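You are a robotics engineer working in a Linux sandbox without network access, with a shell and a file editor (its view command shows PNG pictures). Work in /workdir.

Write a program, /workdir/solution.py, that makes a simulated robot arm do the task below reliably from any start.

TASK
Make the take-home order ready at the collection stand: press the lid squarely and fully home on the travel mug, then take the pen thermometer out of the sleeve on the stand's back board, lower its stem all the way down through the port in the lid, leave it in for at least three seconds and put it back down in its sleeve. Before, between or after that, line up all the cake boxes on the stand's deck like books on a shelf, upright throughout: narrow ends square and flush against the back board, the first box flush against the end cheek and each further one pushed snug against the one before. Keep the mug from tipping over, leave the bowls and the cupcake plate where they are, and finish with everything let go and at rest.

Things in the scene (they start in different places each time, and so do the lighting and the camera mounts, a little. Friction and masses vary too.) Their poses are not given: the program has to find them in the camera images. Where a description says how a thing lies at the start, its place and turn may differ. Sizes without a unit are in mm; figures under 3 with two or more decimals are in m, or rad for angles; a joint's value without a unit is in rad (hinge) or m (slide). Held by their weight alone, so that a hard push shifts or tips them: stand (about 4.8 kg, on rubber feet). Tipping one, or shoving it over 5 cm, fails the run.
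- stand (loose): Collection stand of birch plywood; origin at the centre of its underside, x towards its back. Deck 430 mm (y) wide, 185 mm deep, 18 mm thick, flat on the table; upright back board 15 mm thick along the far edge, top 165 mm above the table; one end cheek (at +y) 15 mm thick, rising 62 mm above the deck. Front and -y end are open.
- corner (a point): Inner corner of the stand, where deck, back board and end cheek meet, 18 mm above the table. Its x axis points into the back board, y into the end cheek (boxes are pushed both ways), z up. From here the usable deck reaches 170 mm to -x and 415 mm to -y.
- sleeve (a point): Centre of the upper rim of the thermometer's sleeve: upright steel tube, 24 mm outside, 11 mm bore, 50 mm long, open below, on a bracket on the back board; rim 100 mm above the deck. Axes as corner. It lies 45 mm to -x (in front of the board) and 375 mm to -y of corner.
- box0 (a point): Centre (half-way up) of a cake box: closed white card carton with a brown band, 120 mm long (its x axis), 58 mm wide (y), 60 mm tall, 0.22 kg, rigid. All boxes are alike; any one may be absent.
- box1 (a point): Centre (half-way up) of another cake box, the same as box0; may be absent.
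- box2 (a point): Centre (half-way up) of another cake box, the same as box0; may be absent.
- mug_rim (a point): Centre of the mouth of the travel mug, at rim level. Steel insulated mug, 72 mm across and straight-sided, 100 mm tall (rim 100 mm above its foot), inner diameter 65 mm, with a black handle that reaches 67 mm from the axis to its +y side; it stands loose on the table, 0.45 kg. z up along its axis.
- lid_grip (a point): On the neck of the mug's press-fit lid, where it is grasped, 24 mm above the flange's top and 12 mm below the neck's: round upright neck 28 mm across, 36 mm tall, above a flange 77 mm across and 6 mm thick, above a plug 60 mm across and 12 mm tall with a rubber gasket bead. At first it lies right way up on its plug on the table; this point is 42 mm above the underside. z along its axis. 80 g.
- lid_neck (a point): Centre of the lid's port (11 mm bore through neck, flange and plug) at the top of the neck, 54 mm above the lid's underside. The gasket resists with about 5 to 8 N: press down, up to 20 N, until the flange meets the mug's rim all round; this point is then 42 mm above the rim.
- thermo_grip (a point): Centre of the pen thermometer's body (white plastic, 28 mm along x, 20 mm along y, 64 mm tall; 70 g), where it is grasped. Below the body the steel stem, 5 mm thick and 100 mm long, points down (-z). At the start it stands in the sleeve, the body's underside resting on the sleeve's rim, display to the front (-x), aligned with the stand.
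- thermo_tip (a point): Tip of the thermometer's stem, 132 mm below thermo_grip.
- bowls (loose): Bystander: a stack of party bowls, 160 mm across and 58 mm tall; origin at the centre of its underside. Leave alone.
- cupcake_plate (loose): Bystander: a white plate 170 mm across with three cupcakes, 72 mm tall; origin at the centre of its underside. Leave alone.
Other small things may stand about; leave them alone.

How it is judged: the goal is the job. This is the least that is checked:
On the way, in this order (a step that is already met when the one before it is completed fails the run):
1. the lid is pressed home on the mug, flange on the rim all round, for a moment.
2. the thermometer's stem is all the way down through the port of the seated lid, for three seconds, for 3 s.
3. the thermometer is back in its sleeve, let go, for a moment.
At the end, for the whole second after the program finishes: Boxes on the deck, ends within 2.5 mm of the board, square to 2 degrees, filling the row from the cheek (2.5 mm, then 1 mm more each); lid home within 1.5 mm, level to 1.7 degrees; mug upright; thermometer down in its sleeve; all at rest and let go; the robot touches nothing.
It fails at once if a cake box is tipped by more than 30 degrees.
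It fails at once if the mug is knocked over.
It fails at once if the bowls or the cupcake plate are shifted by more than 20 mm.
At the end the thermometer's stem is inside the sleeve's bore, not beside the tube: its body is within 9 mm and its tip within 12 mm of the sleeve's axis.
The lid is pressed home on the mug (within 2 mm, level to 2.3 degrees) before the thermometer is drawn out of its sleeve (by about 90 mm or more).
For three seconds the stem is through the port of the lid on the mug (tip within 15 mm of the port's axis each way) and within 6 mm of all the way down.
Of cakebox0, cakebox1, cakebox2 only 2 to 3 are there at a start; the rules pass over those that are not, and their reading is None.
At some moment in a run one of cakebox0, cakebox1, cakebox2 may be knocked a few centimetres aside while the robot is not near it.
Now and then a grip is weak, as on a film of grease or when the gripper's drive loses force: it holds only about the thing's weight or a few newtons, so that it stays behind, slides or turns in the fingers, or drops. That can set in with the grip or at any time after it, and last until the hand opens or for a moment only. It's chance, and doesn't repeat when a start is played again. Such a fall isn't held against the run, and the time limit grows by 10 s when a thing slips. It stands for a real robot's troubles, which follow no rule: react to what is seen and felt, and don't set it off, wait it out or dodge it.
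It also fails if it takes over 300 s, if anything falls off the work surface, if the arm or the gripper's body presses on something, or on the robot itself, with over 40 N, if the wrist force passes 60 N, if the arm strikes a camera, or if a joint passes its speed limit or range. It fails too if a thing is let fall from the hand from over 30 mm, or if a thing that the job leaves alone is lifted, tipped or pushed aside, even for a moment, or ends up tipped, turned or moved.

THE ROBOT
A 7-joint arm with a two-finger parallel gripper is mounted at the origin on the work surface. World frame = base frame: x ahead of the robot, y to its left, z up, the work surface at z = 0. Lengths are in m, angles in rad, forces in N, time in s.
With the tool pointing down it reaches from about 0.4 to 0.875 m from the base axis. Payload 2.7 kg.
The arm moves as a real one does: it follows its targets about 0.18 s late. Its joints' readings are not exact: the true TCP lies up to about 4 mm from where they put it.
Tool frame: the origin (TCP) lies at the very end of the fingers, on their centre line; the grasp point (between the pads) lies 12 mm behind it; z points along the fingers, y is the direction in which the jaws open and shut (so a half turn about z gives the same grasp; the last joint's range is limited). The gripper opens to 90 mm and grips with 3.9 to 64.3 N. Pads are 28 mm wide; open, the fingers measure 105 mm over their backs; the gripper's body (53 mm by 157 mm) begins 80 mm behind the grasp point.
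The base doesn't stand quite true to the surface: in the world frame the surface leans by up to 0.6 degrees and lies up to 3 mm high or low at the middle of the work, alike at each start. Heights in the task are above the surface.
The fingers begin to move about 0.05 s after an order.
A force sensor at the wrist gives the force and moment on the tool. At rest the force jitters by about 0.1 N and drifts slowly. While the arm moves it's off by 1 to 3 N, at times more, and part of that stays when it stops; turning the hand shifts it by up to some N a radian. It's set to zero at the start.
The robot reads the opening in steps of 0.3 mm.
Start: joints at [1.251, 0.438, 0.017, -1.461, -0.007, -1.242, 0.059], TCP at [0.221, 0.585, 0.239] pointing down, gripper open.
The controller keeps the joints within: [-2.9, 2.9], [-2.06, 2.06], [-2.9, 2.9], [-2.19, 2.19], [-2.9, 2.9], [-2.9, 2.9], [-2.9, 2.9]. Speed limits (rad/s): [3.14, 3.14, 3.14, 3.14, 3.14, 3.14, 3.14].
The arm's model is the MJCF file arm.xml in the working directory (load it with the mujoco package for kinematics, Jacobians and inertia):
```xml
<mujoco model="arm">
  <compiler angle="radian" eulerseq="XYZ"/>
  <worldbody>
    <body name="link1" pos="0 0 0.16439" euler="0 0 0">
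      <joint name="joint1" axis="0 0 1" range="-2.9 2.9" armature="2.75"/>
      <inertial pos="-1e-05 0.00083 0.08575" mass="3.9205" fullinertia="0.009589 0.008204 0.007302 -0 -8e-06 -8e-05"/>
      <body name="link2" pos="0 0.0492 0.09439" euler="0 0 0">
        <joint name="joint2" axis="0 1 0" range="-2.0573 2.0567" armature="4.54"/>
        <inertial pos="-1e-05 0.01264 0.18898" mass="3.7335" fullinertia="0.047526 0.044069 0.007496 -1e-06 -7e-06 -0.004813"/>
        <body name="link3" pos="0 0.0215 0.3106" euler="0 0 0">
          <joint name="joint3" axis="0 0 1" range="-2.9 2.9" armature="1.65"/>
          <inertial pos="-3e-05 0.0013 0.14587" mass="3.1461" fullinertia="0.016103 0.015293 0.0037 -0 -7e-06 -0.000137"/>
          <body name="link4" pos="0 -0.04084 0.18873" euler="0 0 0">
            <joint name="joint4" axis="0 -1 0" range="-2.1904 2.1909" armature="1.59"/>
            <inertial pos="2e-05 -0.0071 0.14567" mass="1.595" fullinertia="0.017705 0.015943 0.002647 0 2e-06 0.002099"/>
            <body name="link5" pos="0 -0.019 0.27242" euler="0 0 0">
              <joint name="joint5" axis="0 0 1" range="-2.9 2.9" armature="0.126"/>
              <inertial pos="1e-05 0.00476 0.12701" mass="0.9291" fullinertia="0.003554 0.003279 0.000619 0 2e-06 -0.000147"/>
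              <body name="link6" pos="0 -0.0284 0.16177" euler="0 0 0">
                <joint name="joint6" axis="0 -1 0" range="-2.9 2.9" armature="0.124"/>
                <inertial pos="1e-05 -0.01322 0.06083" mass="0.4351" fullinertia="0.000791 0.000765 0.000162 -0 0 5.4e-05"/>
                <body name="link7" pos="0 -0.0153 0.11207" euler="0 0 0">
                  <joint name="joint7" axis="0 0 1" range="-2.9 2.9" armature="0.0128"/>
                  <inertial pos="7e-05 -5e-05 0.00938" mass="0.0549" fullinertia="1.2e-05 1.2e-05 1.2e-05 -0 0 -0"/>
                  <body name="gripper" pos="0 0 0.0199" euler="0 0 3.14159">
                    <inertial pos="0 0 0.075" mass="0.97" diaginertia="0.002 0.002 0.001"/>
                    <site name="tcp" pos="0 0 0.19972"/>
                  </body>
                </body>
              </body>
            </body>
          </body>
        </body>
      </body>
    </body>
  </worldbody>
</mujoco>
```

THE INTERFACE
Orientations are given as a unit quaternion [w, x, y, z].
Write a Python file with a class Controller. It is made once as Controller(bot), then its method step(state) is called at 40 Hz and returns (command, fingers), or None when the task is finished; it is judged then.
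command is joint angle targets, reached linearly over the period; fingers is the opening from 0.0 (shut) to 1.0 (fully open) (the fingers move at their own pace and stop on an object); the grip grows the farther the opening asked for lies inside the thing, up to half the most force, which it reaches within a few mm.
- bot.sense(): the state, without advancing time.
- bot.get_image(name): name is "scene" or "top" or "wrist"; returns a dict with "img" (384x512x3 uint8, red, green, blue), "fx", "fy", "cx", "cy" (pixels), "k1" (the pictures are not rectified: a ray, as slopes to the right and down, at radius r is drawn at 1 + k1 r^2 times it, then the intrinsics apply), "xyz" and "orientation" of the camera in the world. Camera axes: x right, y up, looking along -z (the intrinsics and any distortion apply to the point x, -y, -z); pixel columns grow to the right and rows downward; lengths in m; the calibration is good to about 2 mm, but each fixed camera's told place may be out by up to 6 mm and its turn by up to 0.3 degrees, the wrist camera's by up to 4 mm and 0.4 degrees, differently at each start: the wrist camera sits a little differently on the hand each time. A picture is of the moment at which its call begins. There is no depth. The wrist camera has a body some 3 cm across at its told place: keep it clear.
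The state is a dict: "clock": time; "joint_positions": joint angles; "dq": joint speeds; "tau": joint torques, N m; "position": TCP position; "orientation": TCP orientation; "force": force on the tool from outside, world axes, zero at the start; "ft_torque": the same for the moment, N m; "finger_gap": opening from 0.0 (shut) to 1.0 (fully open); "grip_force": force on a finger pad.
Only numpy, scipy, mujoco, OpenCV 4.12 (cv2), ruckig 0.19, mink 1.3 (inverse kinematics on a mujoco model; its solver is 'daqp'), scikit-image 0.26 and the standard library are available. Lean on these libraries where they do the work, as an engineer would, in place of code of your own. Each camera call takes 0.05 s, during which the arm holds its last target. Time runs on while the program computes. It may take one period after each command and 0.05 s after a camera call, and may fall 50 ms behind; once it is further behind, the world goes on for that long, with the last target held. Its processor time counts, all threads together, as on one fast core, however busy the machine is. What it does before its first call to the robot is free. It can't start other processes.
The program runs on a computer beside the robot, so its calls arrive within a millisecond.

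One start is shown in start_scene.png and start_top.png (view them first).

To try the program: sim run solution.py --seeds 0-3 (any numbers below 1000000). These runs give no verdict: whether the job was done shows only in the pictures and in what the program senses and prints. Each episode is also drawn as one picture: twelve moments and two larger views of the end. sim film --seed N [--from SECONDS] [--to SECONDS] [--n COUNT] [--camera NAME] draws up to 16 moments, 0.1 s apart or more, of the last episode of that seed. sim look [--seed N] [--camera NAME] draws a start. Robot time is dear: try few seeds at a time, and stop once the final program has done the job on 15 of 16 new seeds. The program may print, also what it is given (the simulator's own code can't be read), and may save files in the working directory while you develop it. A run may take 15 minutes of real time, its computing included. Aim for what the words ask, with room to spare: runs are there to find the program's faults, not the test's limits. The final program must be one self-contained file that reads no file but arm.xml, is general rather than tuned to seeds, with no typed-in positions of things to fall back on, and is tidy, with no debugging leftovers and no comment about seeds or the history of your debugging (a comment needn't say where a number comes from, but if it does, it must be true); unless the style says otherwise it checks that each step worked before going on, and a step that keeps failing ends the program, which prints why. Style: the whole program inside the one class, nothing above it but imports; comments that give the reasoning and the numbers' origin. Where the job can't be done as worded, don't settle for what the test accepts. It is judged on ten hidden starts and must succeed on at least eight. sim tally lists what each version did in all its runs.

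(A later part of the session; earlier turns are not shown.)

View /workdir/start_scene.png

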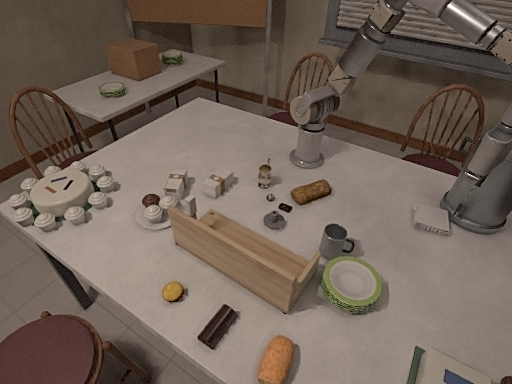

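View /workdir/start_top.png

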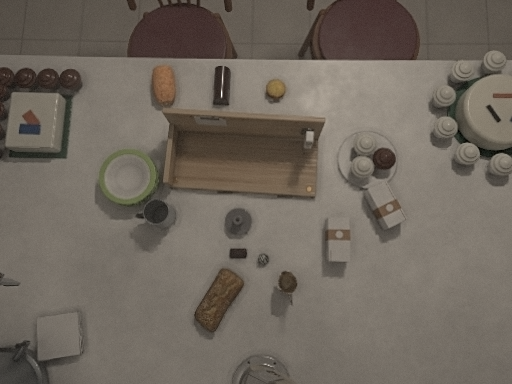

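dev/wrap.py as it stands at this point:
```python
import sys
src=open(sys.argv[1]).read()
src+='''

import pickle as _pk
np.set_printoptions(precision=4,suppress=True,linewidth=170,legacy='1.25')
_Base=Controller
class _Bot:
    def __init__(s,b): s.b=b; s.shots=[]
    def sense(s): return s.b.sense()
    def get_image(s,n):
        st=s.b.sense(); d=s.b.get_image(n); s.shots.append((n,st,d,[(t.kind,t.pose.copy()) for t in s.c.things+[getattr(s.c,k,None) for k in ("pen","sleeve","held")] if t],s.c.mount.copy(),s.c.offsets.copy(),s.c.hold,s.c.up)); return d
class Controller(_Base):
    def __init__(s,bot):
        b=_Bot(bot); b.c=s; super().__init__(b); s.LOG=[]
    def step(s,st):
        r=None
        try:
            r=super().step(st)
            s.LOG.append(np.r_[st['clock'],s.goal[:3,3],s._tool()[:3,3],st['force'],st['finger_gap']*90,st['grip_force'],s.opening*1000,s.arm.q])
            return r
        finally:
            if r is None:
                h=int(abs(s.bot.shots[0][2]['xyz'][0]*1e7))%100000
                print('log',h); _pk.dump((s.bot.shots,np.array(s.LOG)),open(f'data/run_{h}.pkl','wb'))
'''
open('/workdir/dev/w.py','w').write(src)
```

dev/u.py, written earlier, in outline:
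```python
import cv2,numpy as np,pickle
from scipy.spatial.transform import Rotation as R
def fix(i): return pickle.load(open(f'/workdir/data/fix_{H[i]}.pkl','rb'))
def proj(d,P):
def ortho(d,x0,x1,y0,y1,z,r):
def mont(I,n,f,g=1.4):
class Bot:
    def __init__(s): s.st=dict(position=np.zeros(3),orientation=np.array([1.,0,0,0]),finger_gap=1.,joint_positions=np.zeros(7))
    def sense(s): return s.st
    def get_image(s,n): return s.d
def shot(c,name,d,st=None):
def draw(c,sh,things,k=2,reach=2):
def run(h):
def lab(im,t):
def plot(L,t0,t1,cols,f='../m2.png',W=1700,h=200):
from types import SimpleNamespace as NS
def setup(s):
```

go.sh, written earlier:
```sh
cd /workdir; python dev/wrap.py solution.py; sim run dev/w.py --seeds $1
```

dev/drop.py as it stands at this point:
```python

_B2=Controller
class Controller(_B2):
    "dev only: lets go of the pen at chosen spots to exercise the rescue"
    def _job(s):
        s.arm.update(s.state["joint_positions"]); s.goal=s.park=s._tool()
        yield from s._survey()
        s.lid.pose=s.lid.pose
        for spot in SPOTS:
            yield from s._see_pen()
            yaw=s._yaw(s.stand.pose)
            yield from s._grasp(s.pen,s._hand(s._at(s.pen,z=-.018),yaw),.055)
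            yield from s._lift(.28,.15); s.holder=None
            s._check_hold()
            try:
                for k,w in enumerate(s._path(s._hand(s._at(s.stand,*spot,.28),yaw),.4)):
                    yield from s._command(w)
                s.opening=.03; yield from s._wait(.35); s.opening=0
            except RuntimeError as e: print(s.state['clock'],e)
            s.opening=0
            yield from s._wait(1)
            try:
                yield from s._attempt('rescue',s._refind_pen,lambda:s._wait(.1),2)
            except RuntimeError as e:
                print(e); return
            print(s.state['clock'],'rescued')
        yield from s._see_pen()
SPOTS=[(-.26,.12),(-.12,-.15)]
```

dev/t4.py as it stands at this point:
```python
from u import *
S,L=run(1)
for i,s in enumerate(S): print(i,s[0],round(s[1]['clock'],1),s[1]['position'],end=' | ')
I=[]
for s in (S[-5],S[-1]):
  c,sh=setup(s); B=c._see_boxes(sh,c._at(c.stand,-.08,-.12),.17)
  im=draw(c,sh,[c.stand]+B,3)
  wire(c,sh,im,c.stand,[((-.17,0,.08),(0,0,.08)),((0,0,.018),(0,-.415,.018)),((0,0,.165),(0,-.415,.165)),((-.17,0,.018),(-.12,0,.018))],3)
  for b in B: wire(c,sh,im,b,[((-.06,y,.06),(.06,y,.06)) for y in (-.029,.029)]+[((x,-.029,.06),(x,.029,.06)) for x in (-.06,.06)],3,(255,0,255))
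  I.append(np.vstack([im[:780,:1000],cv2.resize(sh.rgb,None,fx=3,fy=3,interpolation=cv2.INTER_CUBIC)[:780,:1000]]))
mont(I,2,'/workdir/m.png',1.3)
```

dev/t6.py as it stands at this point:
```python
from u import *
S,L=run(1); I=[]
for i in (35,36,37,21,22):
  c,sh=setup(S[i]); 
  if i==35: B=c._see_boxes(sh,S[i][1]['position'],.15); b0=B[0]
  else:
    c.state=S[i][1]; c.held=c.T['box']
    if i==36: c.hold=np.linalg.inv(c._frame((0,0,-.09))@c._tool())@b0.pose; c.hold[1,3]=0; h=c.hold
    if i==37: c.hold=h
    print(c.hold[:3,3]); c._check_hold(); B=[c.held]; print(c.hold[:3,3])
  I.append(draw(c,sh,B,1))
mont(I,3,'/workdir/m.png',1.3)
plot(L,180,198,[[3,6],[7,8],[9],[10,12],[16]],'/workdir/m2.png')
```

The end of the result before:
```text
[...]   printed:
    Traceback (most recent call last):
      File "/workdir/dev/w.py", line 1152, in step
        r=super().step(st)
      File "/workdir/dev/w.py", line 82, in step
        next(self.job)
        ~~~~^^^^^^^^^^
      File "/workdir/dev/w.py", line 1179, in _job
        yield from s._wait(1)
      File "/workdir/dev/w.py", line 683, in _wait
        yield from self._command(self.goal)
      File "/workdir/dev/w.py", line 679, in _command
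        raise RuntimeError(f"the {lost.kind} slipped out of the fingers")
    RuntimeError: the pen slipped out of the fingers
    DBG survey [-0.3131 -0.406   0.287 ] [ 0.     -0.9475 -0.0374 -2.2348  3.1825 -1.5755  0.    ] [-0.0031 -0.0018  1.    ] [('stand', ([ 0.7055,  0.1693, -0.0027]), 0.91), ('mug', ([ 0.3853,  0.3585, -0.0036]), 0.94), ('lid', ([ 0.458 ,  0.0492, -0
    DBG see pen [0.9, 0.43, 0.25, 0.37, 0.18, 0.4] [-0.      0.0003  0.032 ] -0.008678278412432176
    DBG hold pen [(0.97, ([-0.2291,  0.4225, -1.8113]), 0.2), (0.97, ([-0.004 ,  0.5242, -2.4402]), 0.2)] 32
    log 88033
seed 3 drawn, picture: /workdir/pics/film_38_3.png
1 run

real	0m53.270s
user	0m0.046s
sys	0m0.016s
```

```bash
cd /workdir; wc -l solution.py; sed -i 's/s.opening=.03; yield from s._wait(.35); s.opening=0/s.opening=.03; yield from s._wait(.35); s.opening=0; yield from s._wait(1)/' dev/drop.py
python dev/wrap.py solution.py; cat dev/drop.py >> dev/w.py; time sim run dev/w.py --seeds 3 | sed 's/array//g' | cut -c1-250
```

```text
1135 solution.py
seed 3: stopped at 42.33 s: the force at the wrist passed 60 N (42.33 s, 3.92 s of it while the program computed)
  peaks (forces smoothed over 0.04 s; joint_speed as a share of its limit): {'wrist_N': 66.59, 'joint_speed': 0.56}
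  printed:
    DBG survey [-0.3407 -0.3891  0.3153] [ 0.     -0.8509 -0.0906 -2.2073  3.2452 -1.5089  0.    ] [-0.0028 -0.0021  1.    ] [('stand', ([ 0.7055,  0.1693, -0.0028]), 0.91), ('mug', ([ 0.3853,  0.3585, -0.0035]), 0.96), ('lid', ([ 0.458 ,  0.0492, -0
    DBG see pen [0.93, 0.37, 0.27, 0.38, 0.23, 0.4] [0.     0.0002 0.032 ] -0.010766120611013306
    DBG hold pen [(0.98, ([-0.2381,  0.3888, -2.0708]), 0.2), (0.99, ([-0.0049,  0.4998, -2.7553]), 0.2)] 32
    26.1917 the pen slipped out of the fingers
    DBG fallen [0.0, 0.0, 0.52, 0.6, 0.29, 0.32, 0.39, 0.1, 0.29, 0.13, 0.49, 0.68, 0.36, 0.53, 0.3, 0.27, 0.55, 0.58, 0.26, 0.26] [0.639, 0.467, 0.325, 0.323, 0.318, 0.31, 0.304, 0.304, 0.266, 0.253]
    DBG lying [0.26, 0.3] [-0.1318 -0.0226  0.0253] 0.11404865051515493 -0.02995938144211095
    34.0 s, rescue, try 1: the fallen thermometer is not to be seen
    DBG fallen [0.0, 0.0, 0.68, 0.67, 0.47, 0.58, 0.14, 0.11, 0.44, 0.1, 0.46, 0.67, 0.5, 0.78, 0.2, 0.2, 0.0, 0.0, 0.24, 0.32] [0.464, 0.406, 0.389, 0.356, 0.341, 0.333, 0.291, 0.289, 0.261, 0.238]
    DBG lying [0.72, 0.9] [ 0.0055 -0.224   0.0217] 1.5170230875540718 -0.021317991958302165
seed 3 drawn, picture: /workdir/pics/film_39_3.png
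1 run

real	1m26.958s
user	0m0.048s
sys	0m0.024s
```

View /workdir/pics/film_39_3.png

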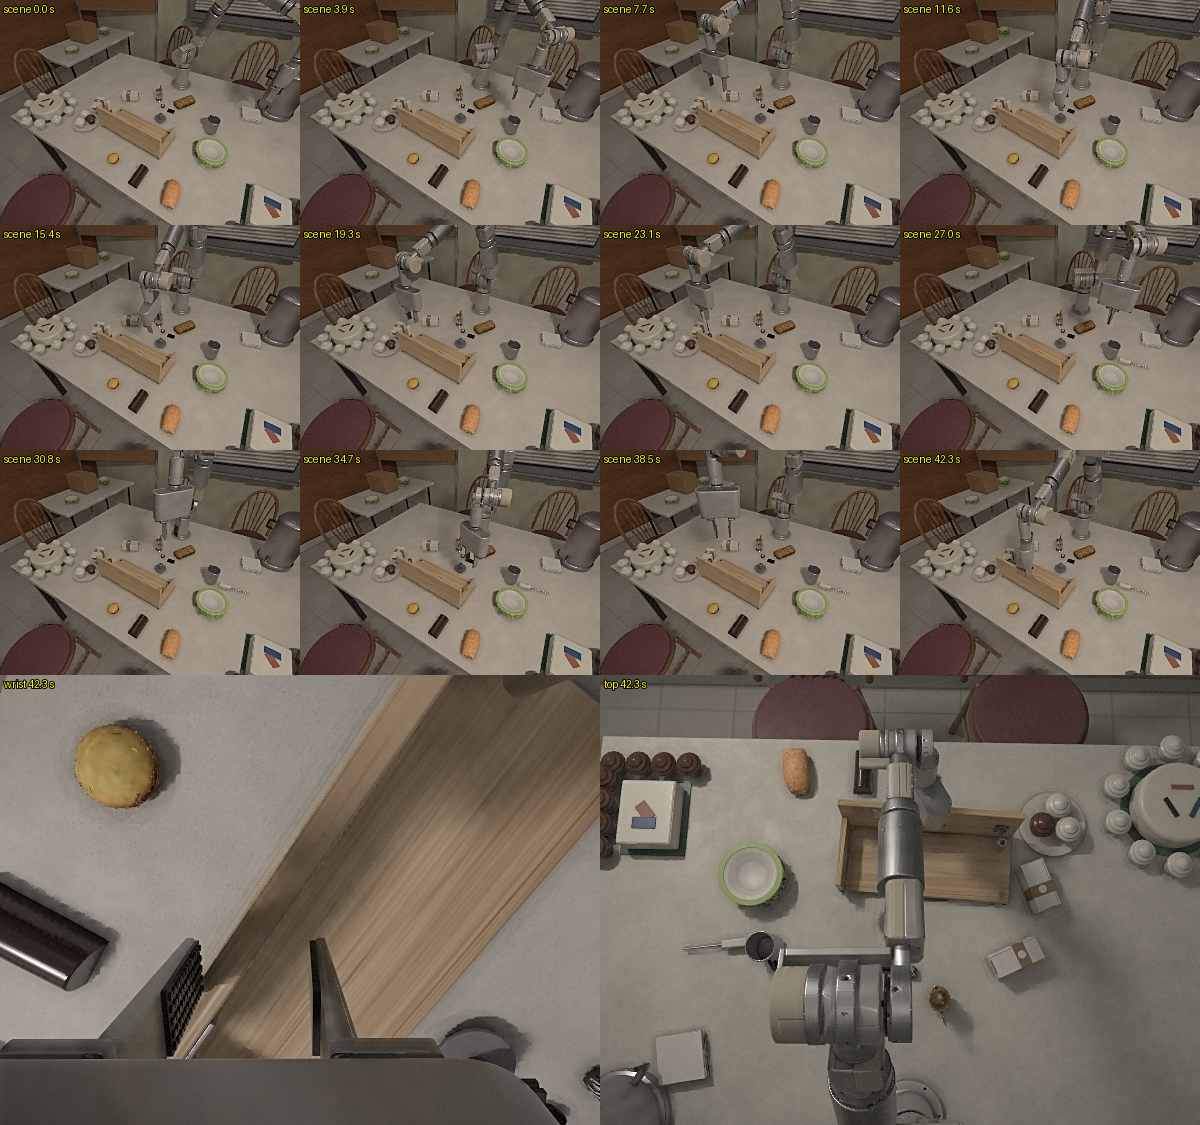

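```bash
cd /workdir; cat > dev/drop2.py <<'E'

_B2=Controller
class Controller(_B2):
    def _job(s):
        s.arm.update(s.state["joint_positions"]); s.goal=s.park=s._tool()
        yield from s._survey()
        yield from s._see_pen()
        yaw=s._yaw(s.stand.pose)
        yield from s._grasp(s.pen,s._hand(s._at(s.pen,z=-.018),yaw),.055)
        yield from s._lift(.28,.15); s.holder=None
        path=list(s._path(s._hand(s._at(s.mug,0,-.055,.28),yaw),.4))
        n=int(len(path)*(.15+.85*(s.stand.pose[0,3]*1e3%1))); print(n,len(path))
        s.held=None
        for k,w in enumerate(path):
            if k==n: s.opening=.025
            yield from s._command(w)
        s.opening=.025
        yield from s._wait(1)
        yield from s._go_park(); s._shot('top'); s._shot('scene')
E
python dev/wrap.py solution.py; cat dev/w.py dev/drop2.py > dev/w2.py; sim run dev/w2.py --seeds 0-4 | grep -v DBG; time sh go.sh 7-14 > o2.txt; grep -v -e "DBG box" -e "DBG survey" -e "DBG hold" -e drawn o2.txt | sed 's/array//g' | cut -c1-200
```

```text
seed 0: ran (30.06 s, 1.28 s of it while the program computed)
  peaks (forces smoothed over 0.04 s; joint_speed as a share of its limit): {'wrist_N': 3.46, 'joint_speed': 0.56}
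  printed:
    25 74
    log 19636
seed 1: stopped at 23.10 s: the program stopped with an error, or used up its computing time (23.1 s, 1.27 s of it while the program computed)
  peaks (forces smoothed over 0.04 s; joint_speed as a share of its limit): {'wrist_N': 1.6, 'joint_speed': 0.56}
  printed:
    Traceback (most recent call last):
      File "/workdir/dev/w2.py", line 1152, in step
        r=super().step(st)
      File "/workdir/dev/w2.py", line 82, in step
        next(self.job)
        ~~~~^^^^^^^^^^
      File "/workdir/dev/w2.py", line 1168, in _job
        yield from s._lift(.28,.15); s.holder=None
        ^^^^^^^^^^^^^^^^^^^^^^^^^^^
      File "/workdir/dev/w2.py", line 594, in _lift
        raise RuntimeError(f"the grip on the {thing.kind} gave way")
    RuntimeError: the grip on the pen gave way
    log 43702
seed 2: stopped at 23.47 s: the program stopped with an error, or used up its computing time (23.47 s, 1.52 s of it while the program computed)
  peaks (forces smoothed over 0.04 s; joint_speed as a share of its limit): {'wrist_N': 1.51, 'joint_speed': 0.56}
  printed:
    Traceback (most recent call last):
      File "/workdir/dev/w2.py", line 1152, in step
        r=super().step(st)
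      File "/workdir/dev/w2.py", line 82, in step
        next(self.job)
        ~~~~^^^^^^^^^^
      File "/workdir/dev/w2.py", line 1168, in _job
        yield from s._lift(.28,.15); s.holder=None
        ^^^^^^^^^^^^^^^^^^^^^^^^^^^
      File "/workdir/dev/w2.py", line 594, in _lift
        raise RuntimeError(f"the grip on the {thing.kind} gave way")
    RuntimeError: the grip on the pen gave way
    log 57775
seed 3: ran (29.45 s, 1.27 s of it while the program computed)
  peaks (forces smoothed over 0.04 s; joint_speed as a share of its limit): {'wrist_N': 3.02, 'joint_speed': 0.56}
  printed:
    49 72
    log 88033
seed 4: stopped at 16.95 s: the program stopped with an error, or used up its computing time (16.95 s, 0.55 s of it while the program computed)
  peaks (forces smoothed over 0.04 s; joint_speed as a share of its limit): {'wrist_N': 1.39, 'joint_speed': 0.51}
  printed:
    Traceback (most recent call last):
      File "/workdir/dev/w2.py", line 1152, in step
        r=super().step(st)
      File "/workdir/dev/w2.py", line 82, in step
        next(self.job)
        ~~~~^^^^^^^^^^
      File "/workdir/dev/w2.py", line 1164, in _job
        yield from s._survey()
      File "/workdir/dev/w2.py", line 134, in _survey
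        self.lid = yield from self._confirm(self._find_lids(top, scene), self.PORT, shots)
                   ^^^^^^^^^^^^^^^^^^^^^^^^^^^^^^^^^^^^^^^^^^^^^^^^^^^^^^^^^^^^^^^^^^^^^^^
      File "/workdir/dev/w2.py", line 165, in _confirm
        raise RuntimeError(f"the {candidates[0].kind} is not to be seen")
    RuntimeError: the lid is not to be seen
    log 54122
seed 0 drawn, picture: /workdir/pics/film_44_0.png
seed 1 drawn, picture: /workdir/pics/film_44_1.png
seed 2 drawn, picture: /workdir/pics/film_44_2.png
seed 3 drawn, picture: /workdir/pics/film_44_3.png
seed 4 drawn, picture: /workdir/pics/film_44_4.png
5 run
seed 7: ran (133.92 s, 1.69 s of it while the program computed)
  peaks (forces smoothed over 0.04 s; joint_speed as a share of its limit): {'wrist_N': 15.84, 'joint_speed': 0.56}
  printed:
    DBG lid touched -0.0006955797910971964 proud -3.598905009036257e-05 tilt 0.39134029457623365 0.9725274725274725
    DBG see pen [0.92, 0.38, 0.23, 0.23, 0.2, 0.5] [0.     0.0001 0.032 ] -0.004826519269855951
    DBG target lid 0.9135802469135802
    DBG pen rests True 0.0016899920416755204
    DBG target sleeve 1.0
    DBG pen rests True 0.0017861027789689713
    DBG see pen [0.97, 0.5, 0.18, 0.45, 0.23, 0.38] [ 0.0005 -0.0004  0.032 ] 0.0035592876173966698
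    DBG row before placing 0 -0.043000000000000003
    DBG row [2.2397] [13.753] [0.2196] [1.0]
    DBG row [0.3269] [-0.5157] [0.1374] [1.0]
    DBG row before placing 1 -0.101
    DBG row [0.3034 2.4969] [-0.5464 13.7257] [0.1384 0.1782] [1.0, 1.0]
    DBG row [0.3519 0.4262] [-0.584  -0.2042] [0.1292 0.2026] [1.0, 1.0]
    Done.
    log 12330
seed 8: ran (36.81 s, 1.38 s of it while the program computed)
  peaks (forces smoothed over 0.04 s; joint_speed as a share of its limit): {'wrist_N': 1.48, 'joint_speed': 0.57}
  printed:
    15.9 s, surveying the table, try 1: the lid is not to be seen
    35.0 s, surveying the table, try 2: the lid is not to be seen
    Stopped: surveying the table failed 2 times, the last time because the lid is not to be seen.
    log 63400
seed 9: ran (170.02 s, 1.97 s of it while the program computed)
  peaks (forces smoothed over 0.04 s; joint_speed as a share of its limit): {'wrist_N': 16.48, 'joint_speed': 0.58}
  printed:
    DBG lid touched -0.0007077589223973349 proud -0.001662620835446299 tilt 0.44527712549169723 0.9491525423728814
    DBG see pen [0.83, 0.63, 0.23, 0.5, 0.22, 0.37] [-0.0001 -0.0003  0.032 ] -0.01024997092234118
    DBG target lid 0.9382716049382716
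    DBG pen rests True 0.003430444197582169
    DBG target sleeve 0.8541666666666666
    DBG pen rests True 0.0022127430165223313
    DBG see pen [0.83, 0.6, 0.23, 0.22, 0.2, 0.48] [0.0003 0.     0.032 ] 2.80521628540642e-05
    DBG row before placing 0 -0.043000000000000003
    DBG row [5.237] [14.1534] [0.1911] [1.0]
    DBG row [1.1361] [0.5536] [0.4548] [1.0]
    DBG row before placing 1 -0.101
    DBG row [1.0072 6.8285] [ 0.5326 14.5398] [0.4391 0.1936] [1.0, 1.0]
    DBG row [0.6236 0.6596] [-0.3524  0.3327] [0.0173 0.218 ] [1.0, 1.0]
    DBG row before placing 1 -0.15900000000000003
    DBG row [0.6147 0.6075 6.5702] [-0.3837  0.3079 14.6802] [0.0024 0.1901 0.1495] [1.0, 1.0, 1.0]
    DBG row [0.5873 0.6009 0.4385] [-0.4395 -0.0779  0.3415] [0.0005 0.0286 0.043 ] [1.0, 1.0, 1.0]
    Done.
    log 47166
seed 10: ran (33.32 s, 1.43 s of it while the program computed)
  peaks (forces smoothed over 0.04 s; joint_speed as a share of its limit): {'wrist_N': 1.44, 'joint_speed': 0.54}
  printed:
    14.0 s, surveying the table, try 1: the lid is not to be seen
    31.5 s, surveying the table, try 2: the lid is not to be seen
    Stopped: surveying the table failed 2 times, the last time because the lid is not to be seen.
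    log 11339
seed 11: ran (90.89 s, 2.32 s of it while the program computed)
  peaks (forces smoothed over 0.04 s; joint_speed as a share of its limit): {'wrist_N': 16.72, 'joint_speed': 0.56}
  printed:
    DBG lid touched -0.0002977994076405546 proud -0.0009198145339949643 tilt 0.5108805328349602 0.9653179190751445
    DBG see pen [0.77, 0.48, 0.3, 0.33, 0.32, 0.52] [-0.0007 -0.0002  0.032 ] -0.005751492859896928
    DBG target lid 1.0
    DBG missed 0 0
    DBG missed 0.003 0
    DBG missed -0.003 0
    DBG missed 0 0.003
    DBG missed 0 -0.003
    55.5 s, dipping the thermometer, try 1: the stem missed the bore
    DBG target lid 0.9876543209876543
    DBG missed 0 0
    DBG missed 0.003 0
    DBG missed -0.003 0
    DBG missed 0 0.003
    DBG missed 0 -0.003
    66.8 s, dipping the thermometer, try 2: the stem missed the bore
    DBG target lid 1.0
    DBG missed 0 0
    DBG missed 0.003 0
    DBG missed -0.003 0
    DBG missed 0 0.003
    DBG missed 0 -0.003
    78.0 s, dipping the thermometer, try 3: the stem missed the bore
    DBG target lid 0.9625
    DBG missed 0 0
    DBG missed 0.003 0
    DBG missed -0.003 0
    DBG missed 0 0.003
    DBG missed 0 -0.003
    89.1 s, dipping the thermometer, try 4: the stem missed the bore
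    Stopped: dipping the thermometer failed 4 times, the last time because the stem missed the bore.
    log 12879
seed 12: ran (133.8 s, 1.88 s of it while the program computed)
  peaks (forces smoothed over 0.04 s; joint_speed as a share of its limit): {'wrist_N': 16.17, 'joint_speed': 0.58}
  printed:
    DBG lid touched 0.00010025315185551581 proud 0.0002614558623643959 tilt 0.3602617838712777 0.9611111111111111
    DBG see pen [0.9, 0.38, 0.22, 0.43, 0.25, 0.37] [-0.0005 -0.0002  0.032 ] -0.006420825809162062
    DBG target lid 0.9259259259259259
    DBG pen rests True 0.0005815739644333036
    DBG target sleeve 0.9583333333333334
    DBG pen rests True -0.0006588965650362562
    DBG see pen [0.98, 0.47, 0.33, 0.43, 0.2, 0.58] [ 0.0007 -0.0004  0.032 ] -0.0012424544006169463
    DBG row before placing 0 -0.043000000000000003
    DBG row [2.8413] [13.9612] [0.0094] [1.0]
    DBG row [0.6633] [-0.4526] [0.2775] [1.0]
    DBG row before placing 1 -0.101
    DBG row [0.5836 3.0672] [-0.5022 14.8019] [0.2109 0.0095] [1.0, 1.0]
    DBG row [0.6271 1.0191] [-0.5391  0.9783] [0.2341 0.786 ] [1.0, 1.0]
    Done.
    log 39863
seed 13: ran (153.75 s, 2.55 s of it while the program computed)
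  peaks (forces smoothed over 0.04 s; joint_speed as a share of its limit): {'wrist_N': 16.97, 'joint_speed': 0.59}
  printed:
    15.8 s, surveying the table, try 1: the lid is not to be seen
    DBG lid touched -0.001972686505297007 proud -0.000886898919942064 tilt 0.4097598289839017 0.945054945054945
    DBG see pen [0.95, 0.57, 0.23, 0.52, 0.23, 0.53] [0.     0.0004 0.032 ] 0.005326442563430379
    DBG target lid 0.9634146341463414
    DBG pen rests True 0.00038587921758269323
    DBG target sleeve 0.9583333333333334
    DBG pen rests True 0.0009901261524195666
    DBG see pen [1.0, 0.45, 0.27, 0.47, 0.25, 0.52] [0.0008 0.     0.032 ] 0.019093488881998542
    DBG row before placing 0 -0.043000000000000003
    DBG row [1.6918] [12.7264] [0.3903] [1.0]
    DBG row [0.492] [-0.9292] [0.0748] [1.0]
    DBG row before placing 1 -0.101
    DBG row [0.4202 2.2061] [-0.9318 13.2116] [0.0872 0.0134] [1.0, 1.0]
    DBG row [0.465  0.8772] [-0.961  -0.1521] [0.0468 0.3668] [1.0, 1.0]
    Done.
    log 86297
seed 14: ran (172.92 s, 2.33 s of it while the program computed)
  peaks (forces smoothed over 0.04 s; joint_speed as a share of its limit): {'wrist_N': 16.34, 'joint_speed': 0.57}
  printed:
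    DBG lid touched -0.0016391025051267008 proud -0.0018952864141813242 tilt 0.4821517126447076 0.9388888888888889
    DBG see pen [0.87, 0.45, 0.25, 0.22, 0.25, 0.53] [ 0.0004 -0.0003  0.032 ] 0.021483500783520574
    DBG target lid 0.9135802469135802
    DBG pen rests True 0.004003881159568484
    DBG see pen [1.0, 0.45, 0.15, 0.42, 0.18, 0.37] [ 0.0005 -0.0001  0.086 ] 0.005132944122395171
    DBG see pen [1.0, 0.47, 0.17, 0.42, 0.2, 0.4] [ 0.0005 -0.0001  0.086 ] 0.008187265563166131
    DBG target sleeve 0.9166666666666666
    DBG pen rests True -0.0012625540187360905
    DBG see pen [0.83, 0.48, 0.25, 0.38, 0.17, 0.55] [ 0.0006 -0.0007  0.032 ] -0.031003454953260436
    DBG row before placing 0 -0.043000000000000003
    DBG row [2.5115] [14.5701] [0.0251] [1.0]
    DBG row [0.159] [-0.7664] [0.0343] [1.0]
    DBG row before placing 1 -0.101
    DBG row [0.0784 4.1939] [-0.8826 14.3117] [0.0038 0.0286] [1.0, 1.0]
    DBG row [0.1538 0.7393] [-0.824  0.553] [0.0421 0.6476] [1.0, 1.0]
    DBG row before placing 1 -0.15914508293204438
    DBG row [0.1273 0.6641 2.7663] [-0.8924  0.4741 14.1468] [0.0139 0.6157 0.1484] [1.0, 1.0, 1.0]
    DBG row [0.1456 0.5219 0.5616] [-0.7323 -0.1321  0.4138] [0.0628 0.3462 0.5342] [1.0, 1.0, 1.0]
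    Done.
    log 55352
8 run

real	11m1.810s
user	0m0.048s
sys	0m0.031s
```

```bash
cd /workdir; grep -A14 "^seed 11" o2.txt | grep -e hold -e survey| sed 's/array//g' | cut -c1-330; cat > dev/t11.py <<'E'
from u import *
I=[]
for h in (4,8,10,13):
  S,L=run(h); c,top=setup(S[0]); _,sc=setup(S[1]); l=c._find_lids(top,sc)[0]; _,sh=setup(S[6]); I.append(draw(c,sh,[l],1,12))
  c._fit([l],[sh],[(.01,.01,.005,0,0,0)],(24,12,6,3,2)); print(h,l.support,l.pose[:3,3]); I.append(draw(c,sh,[l],1))
S,L=run(11)
for i in [i for i,s in enumerate(S) if s[0]=='wrist' and abs(s[1]['finger_gap']*90-20)<2][:2]+[14,15]:
  c,sh=setup(S[i]); I.append(draw(c,sh,[c.T['lid']],1))
mont(I,4,'/workdir/m.png',1.3)
plot(L,42,57,[[3,6],[1,4],[2,5],[7,8],[9]],'/workdir/m2.png')
for h in (1,2):
  S,L=run(h); print(L[-75::4][:,[0,3,6,9,10,11]])
E
python dev/t11.py
```

View /workdir/m.png

View /workdir/m2.png

```text
    DBG survey [-0.5716  3.6459  3.4165] [ 0.      1.1296  0.6235 -0.1419  2.3656 -0.7422  0.    ] [-0.0073 -0.0003  1.    ] [('stand', ([ 0.6926,  0.1699, -0.003 ]), 0.81), ('mug', ([ 0.3441,  0.4012, -0.0046]), 0.86), ('lid', ([ 0.4558,  0.1089, -0.0052]), 0.87)] [ 0.0009 -0.0004]
    DBG hold lid [(0.88, ([ 0.0995, -0.0138, -0.    ]), 0.2), (0.92, ([ 0.1503, -0.0356, -0.2699]), 0.4)] 32
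    DBG hold lid [(0.97, ([0.1697, 0.0741, 0.0002]), 0.1), (0.95, ([ 0.3986,  0.0569, -0.331 ]), 0.1)] 32
    DBG hold pen [(0.57, ([0.0627, 0.057 , 0.8992]), 0.1), (0.76, ([2.4034, 0.9404, 1.097 ]), 4.9)] 32
4 0.47191011235955055 [0.4451 0.1761 0.0092]
8 0.4891304347826087 [ 0.4525  0.0554 -0.0115]
10 0.29347826086956524 [0.5289 0.2176 0.009 ]
13 0.5376344086021505 [0.4276 0.1125 0.004 ]
[[21.225   0.1289  0.1305 -0.7186 45.1406  0.    ]
 [21.325   0.1289  0.1292 -0.0491 45.1406  0.    ]
 [21.425   0.1289  0.1291  0.2603 45.1406  0.    ]
 [21.525   0.1289  0.1291  0.21   44.1733  0.    ]
 [21.625   0.1289  0.1291  0.1247 34.8228  0.    ]
 [21.725   0.1289  0.129   0.3107 23.2152  0.    ]
 [21.825   0.1289  0.129   0.1911 19.9908 32.114 ]
 [21.925   0.1315  0.129   0.0878 19.9908 32.1137]
 [22.025   0.129   0.129   0.3635 19.9908 17.1099]
 [22.125   0.129   0.129   0.2728 19.9908 16.8964]
 [22.225   0.129   0.129   0.3638 19.9908 16.8935]
 [22.325   0.1286  0.129   0.161  19.9908 16.8932]
 [22.425   0.128   0.129   0.1865 19.9908 16.8932]
 [22.525   0.128   0.129   0.3566 19.9908 16.8932]
 [22.625   0.128   0.129   0.5223 19.9908 16.8931]
 [22.725   0.128   0.1289  1.6387 19.9908 16.8931]
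 [22.825   0.128   0.1284  0.3466 20.9581  0.    ]
 [22.925   0.128   0.1275  0.2635 29.9863  0.    ]
 [23.025   0.128   0.1274  0.2935 33.533   0.    ]]
[[21.5917  0.1275  0.129  -0.2783 45.1406  0.    ]
 [21.6917  0.1275  0.1278  0.3336 45.1406  0.    ]
 [21.7917  0.1275  0.1276  0.1782 45.1406  0.    ]
 [21.8917  0.1275  0.1276  0.2471 44.1733  0.    ]
 [21.9917  0.1275  0.1276  0.1308 34.8228  0.    ]
 [22.0917  0.1275  0.1276  0.0525 23.2152  0.    ]
 [22.1917  0.1275  0.1276  0.0493 19.9908 32.1483]
 [22.2917  0.1301  0.1276  0.1397 19.9908 32.1483]
 [22.3917  0.1276  0.1276  0.2148 19.9908  4.5824]
 [22.4917  0.1276  0.1276  0.2828 19.9908  4.1264]
 [22.5917  0.1276  0.1276  0.2038 19.9908  4.1204]
 [22.6917  0.1271  0.1276  0.0626 19.9908  4.1203]
 [22.7917  0.1266  0.1276  0.2244 19.9908  4.1202]
 [22.8917  0.1266  0.1276  0.2123 19.9908  4.1203]
 [22.9917  0.1266  0.1276 -0.0201 19.9908  4.1202]
 [23.0917  0.1266  0.1273  0.5562 19.9908  4.1206]
 [23.1917  0.1266  0.1267  0.1939 20.9581  0.    ]
 [23.2917  0.1266  0.1262  0.3218 29.9863  0.    ]
 [23.3917  0.1266  0.1261  0.1448 33.533   0.    ]]
```

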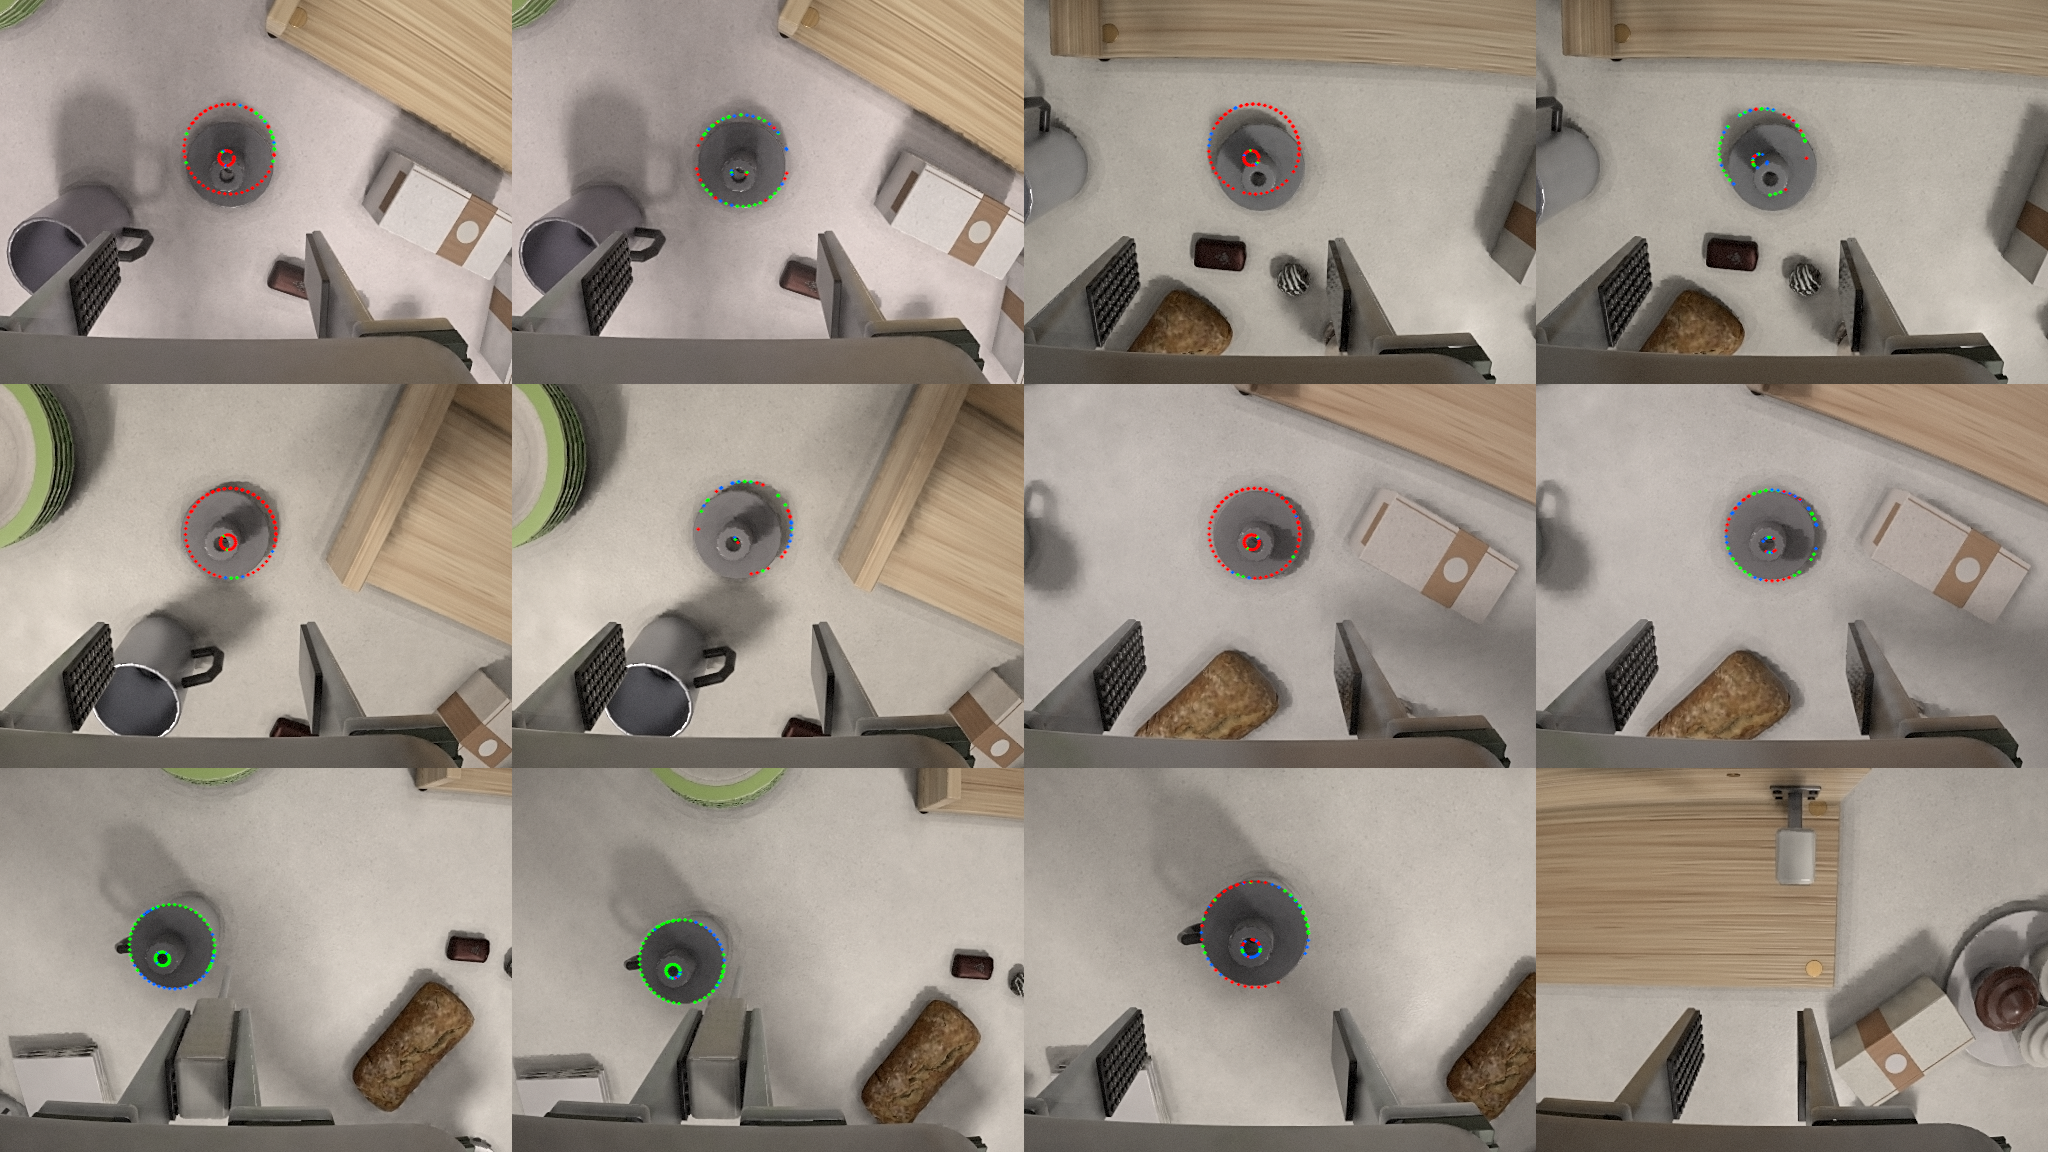

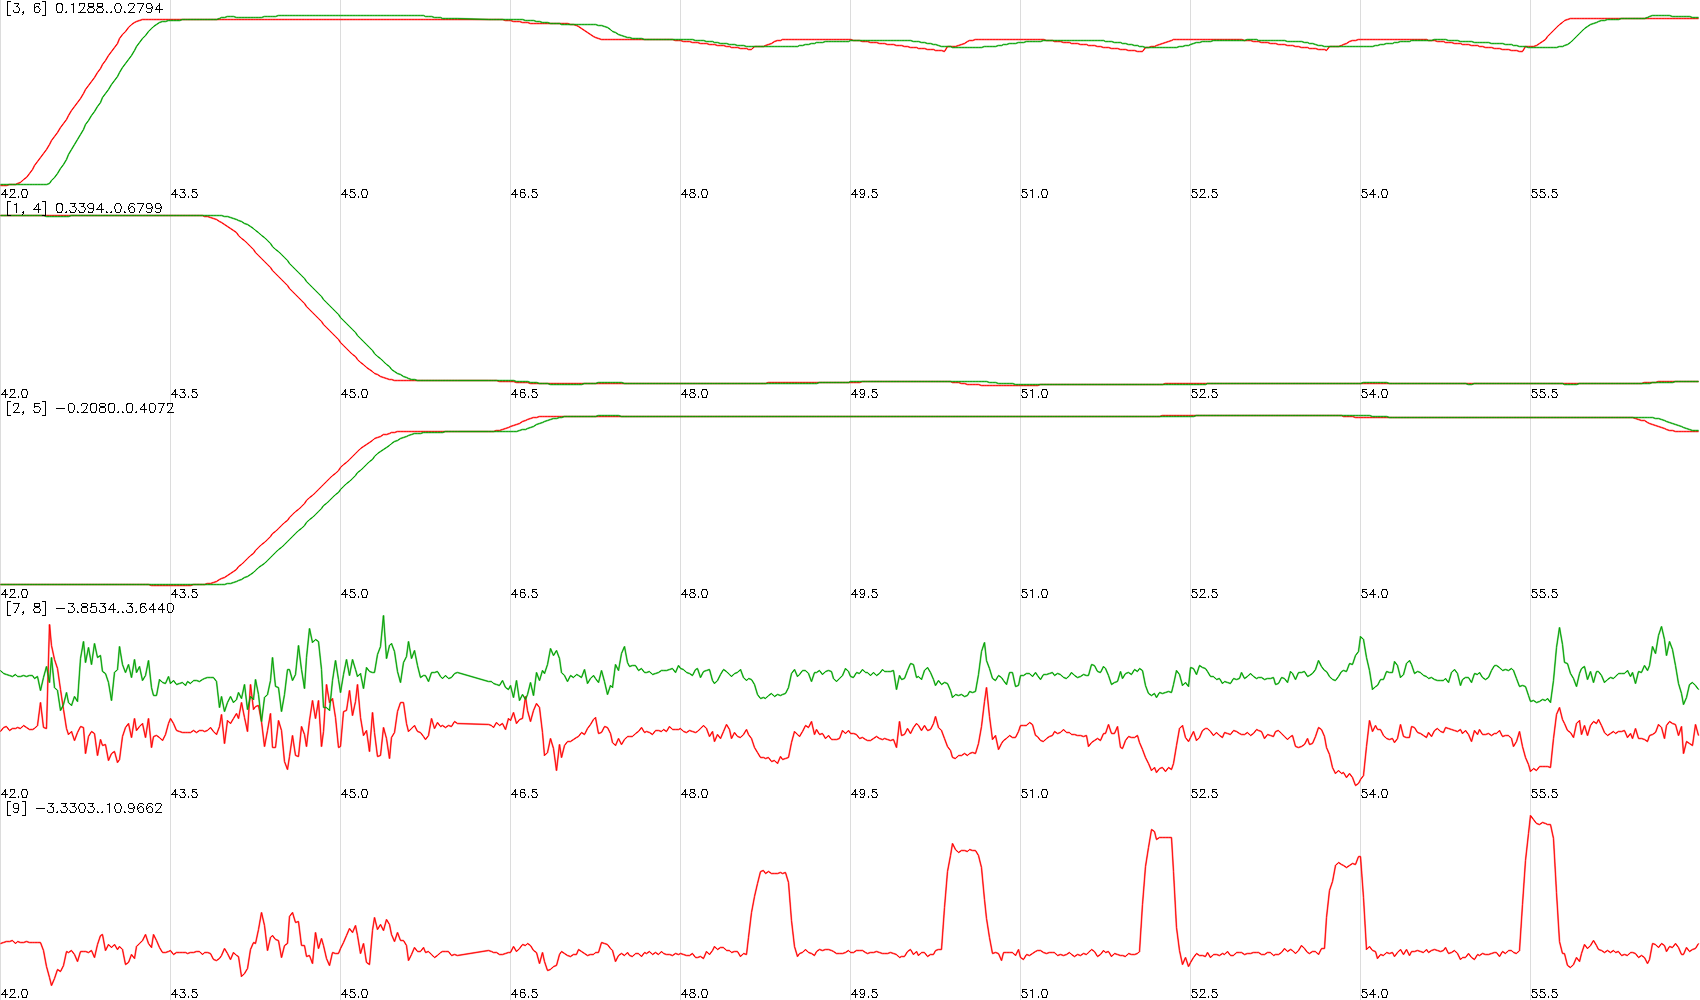

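```bash
cd /workdir; cat > dev/t12.py <<'E'
from u import *
I=[]
for h in (0,3):
  S,L=run(h); c,a=setup(S[0]); _,b=setup(S[-2])
  d=np.log(b.grey+5)-np.log(a.grey+5); print(np.median(d),d.std())
  I+=[cv2.resize(x[60:330,40:440],None,fx=2,fy=2,interpolation=cv2.INTER_CUBIC) for x in (b.rgb,np.dstack([np.clip(100+d*250,0,255).astype(np.uint8)]*3))]
mont(I,2,'/workdir/m.png',1.3)
E
python dev/t12.py
```

View /workdir/m.png

```text
0.0 0.04791479
0.0 0.063612364
```

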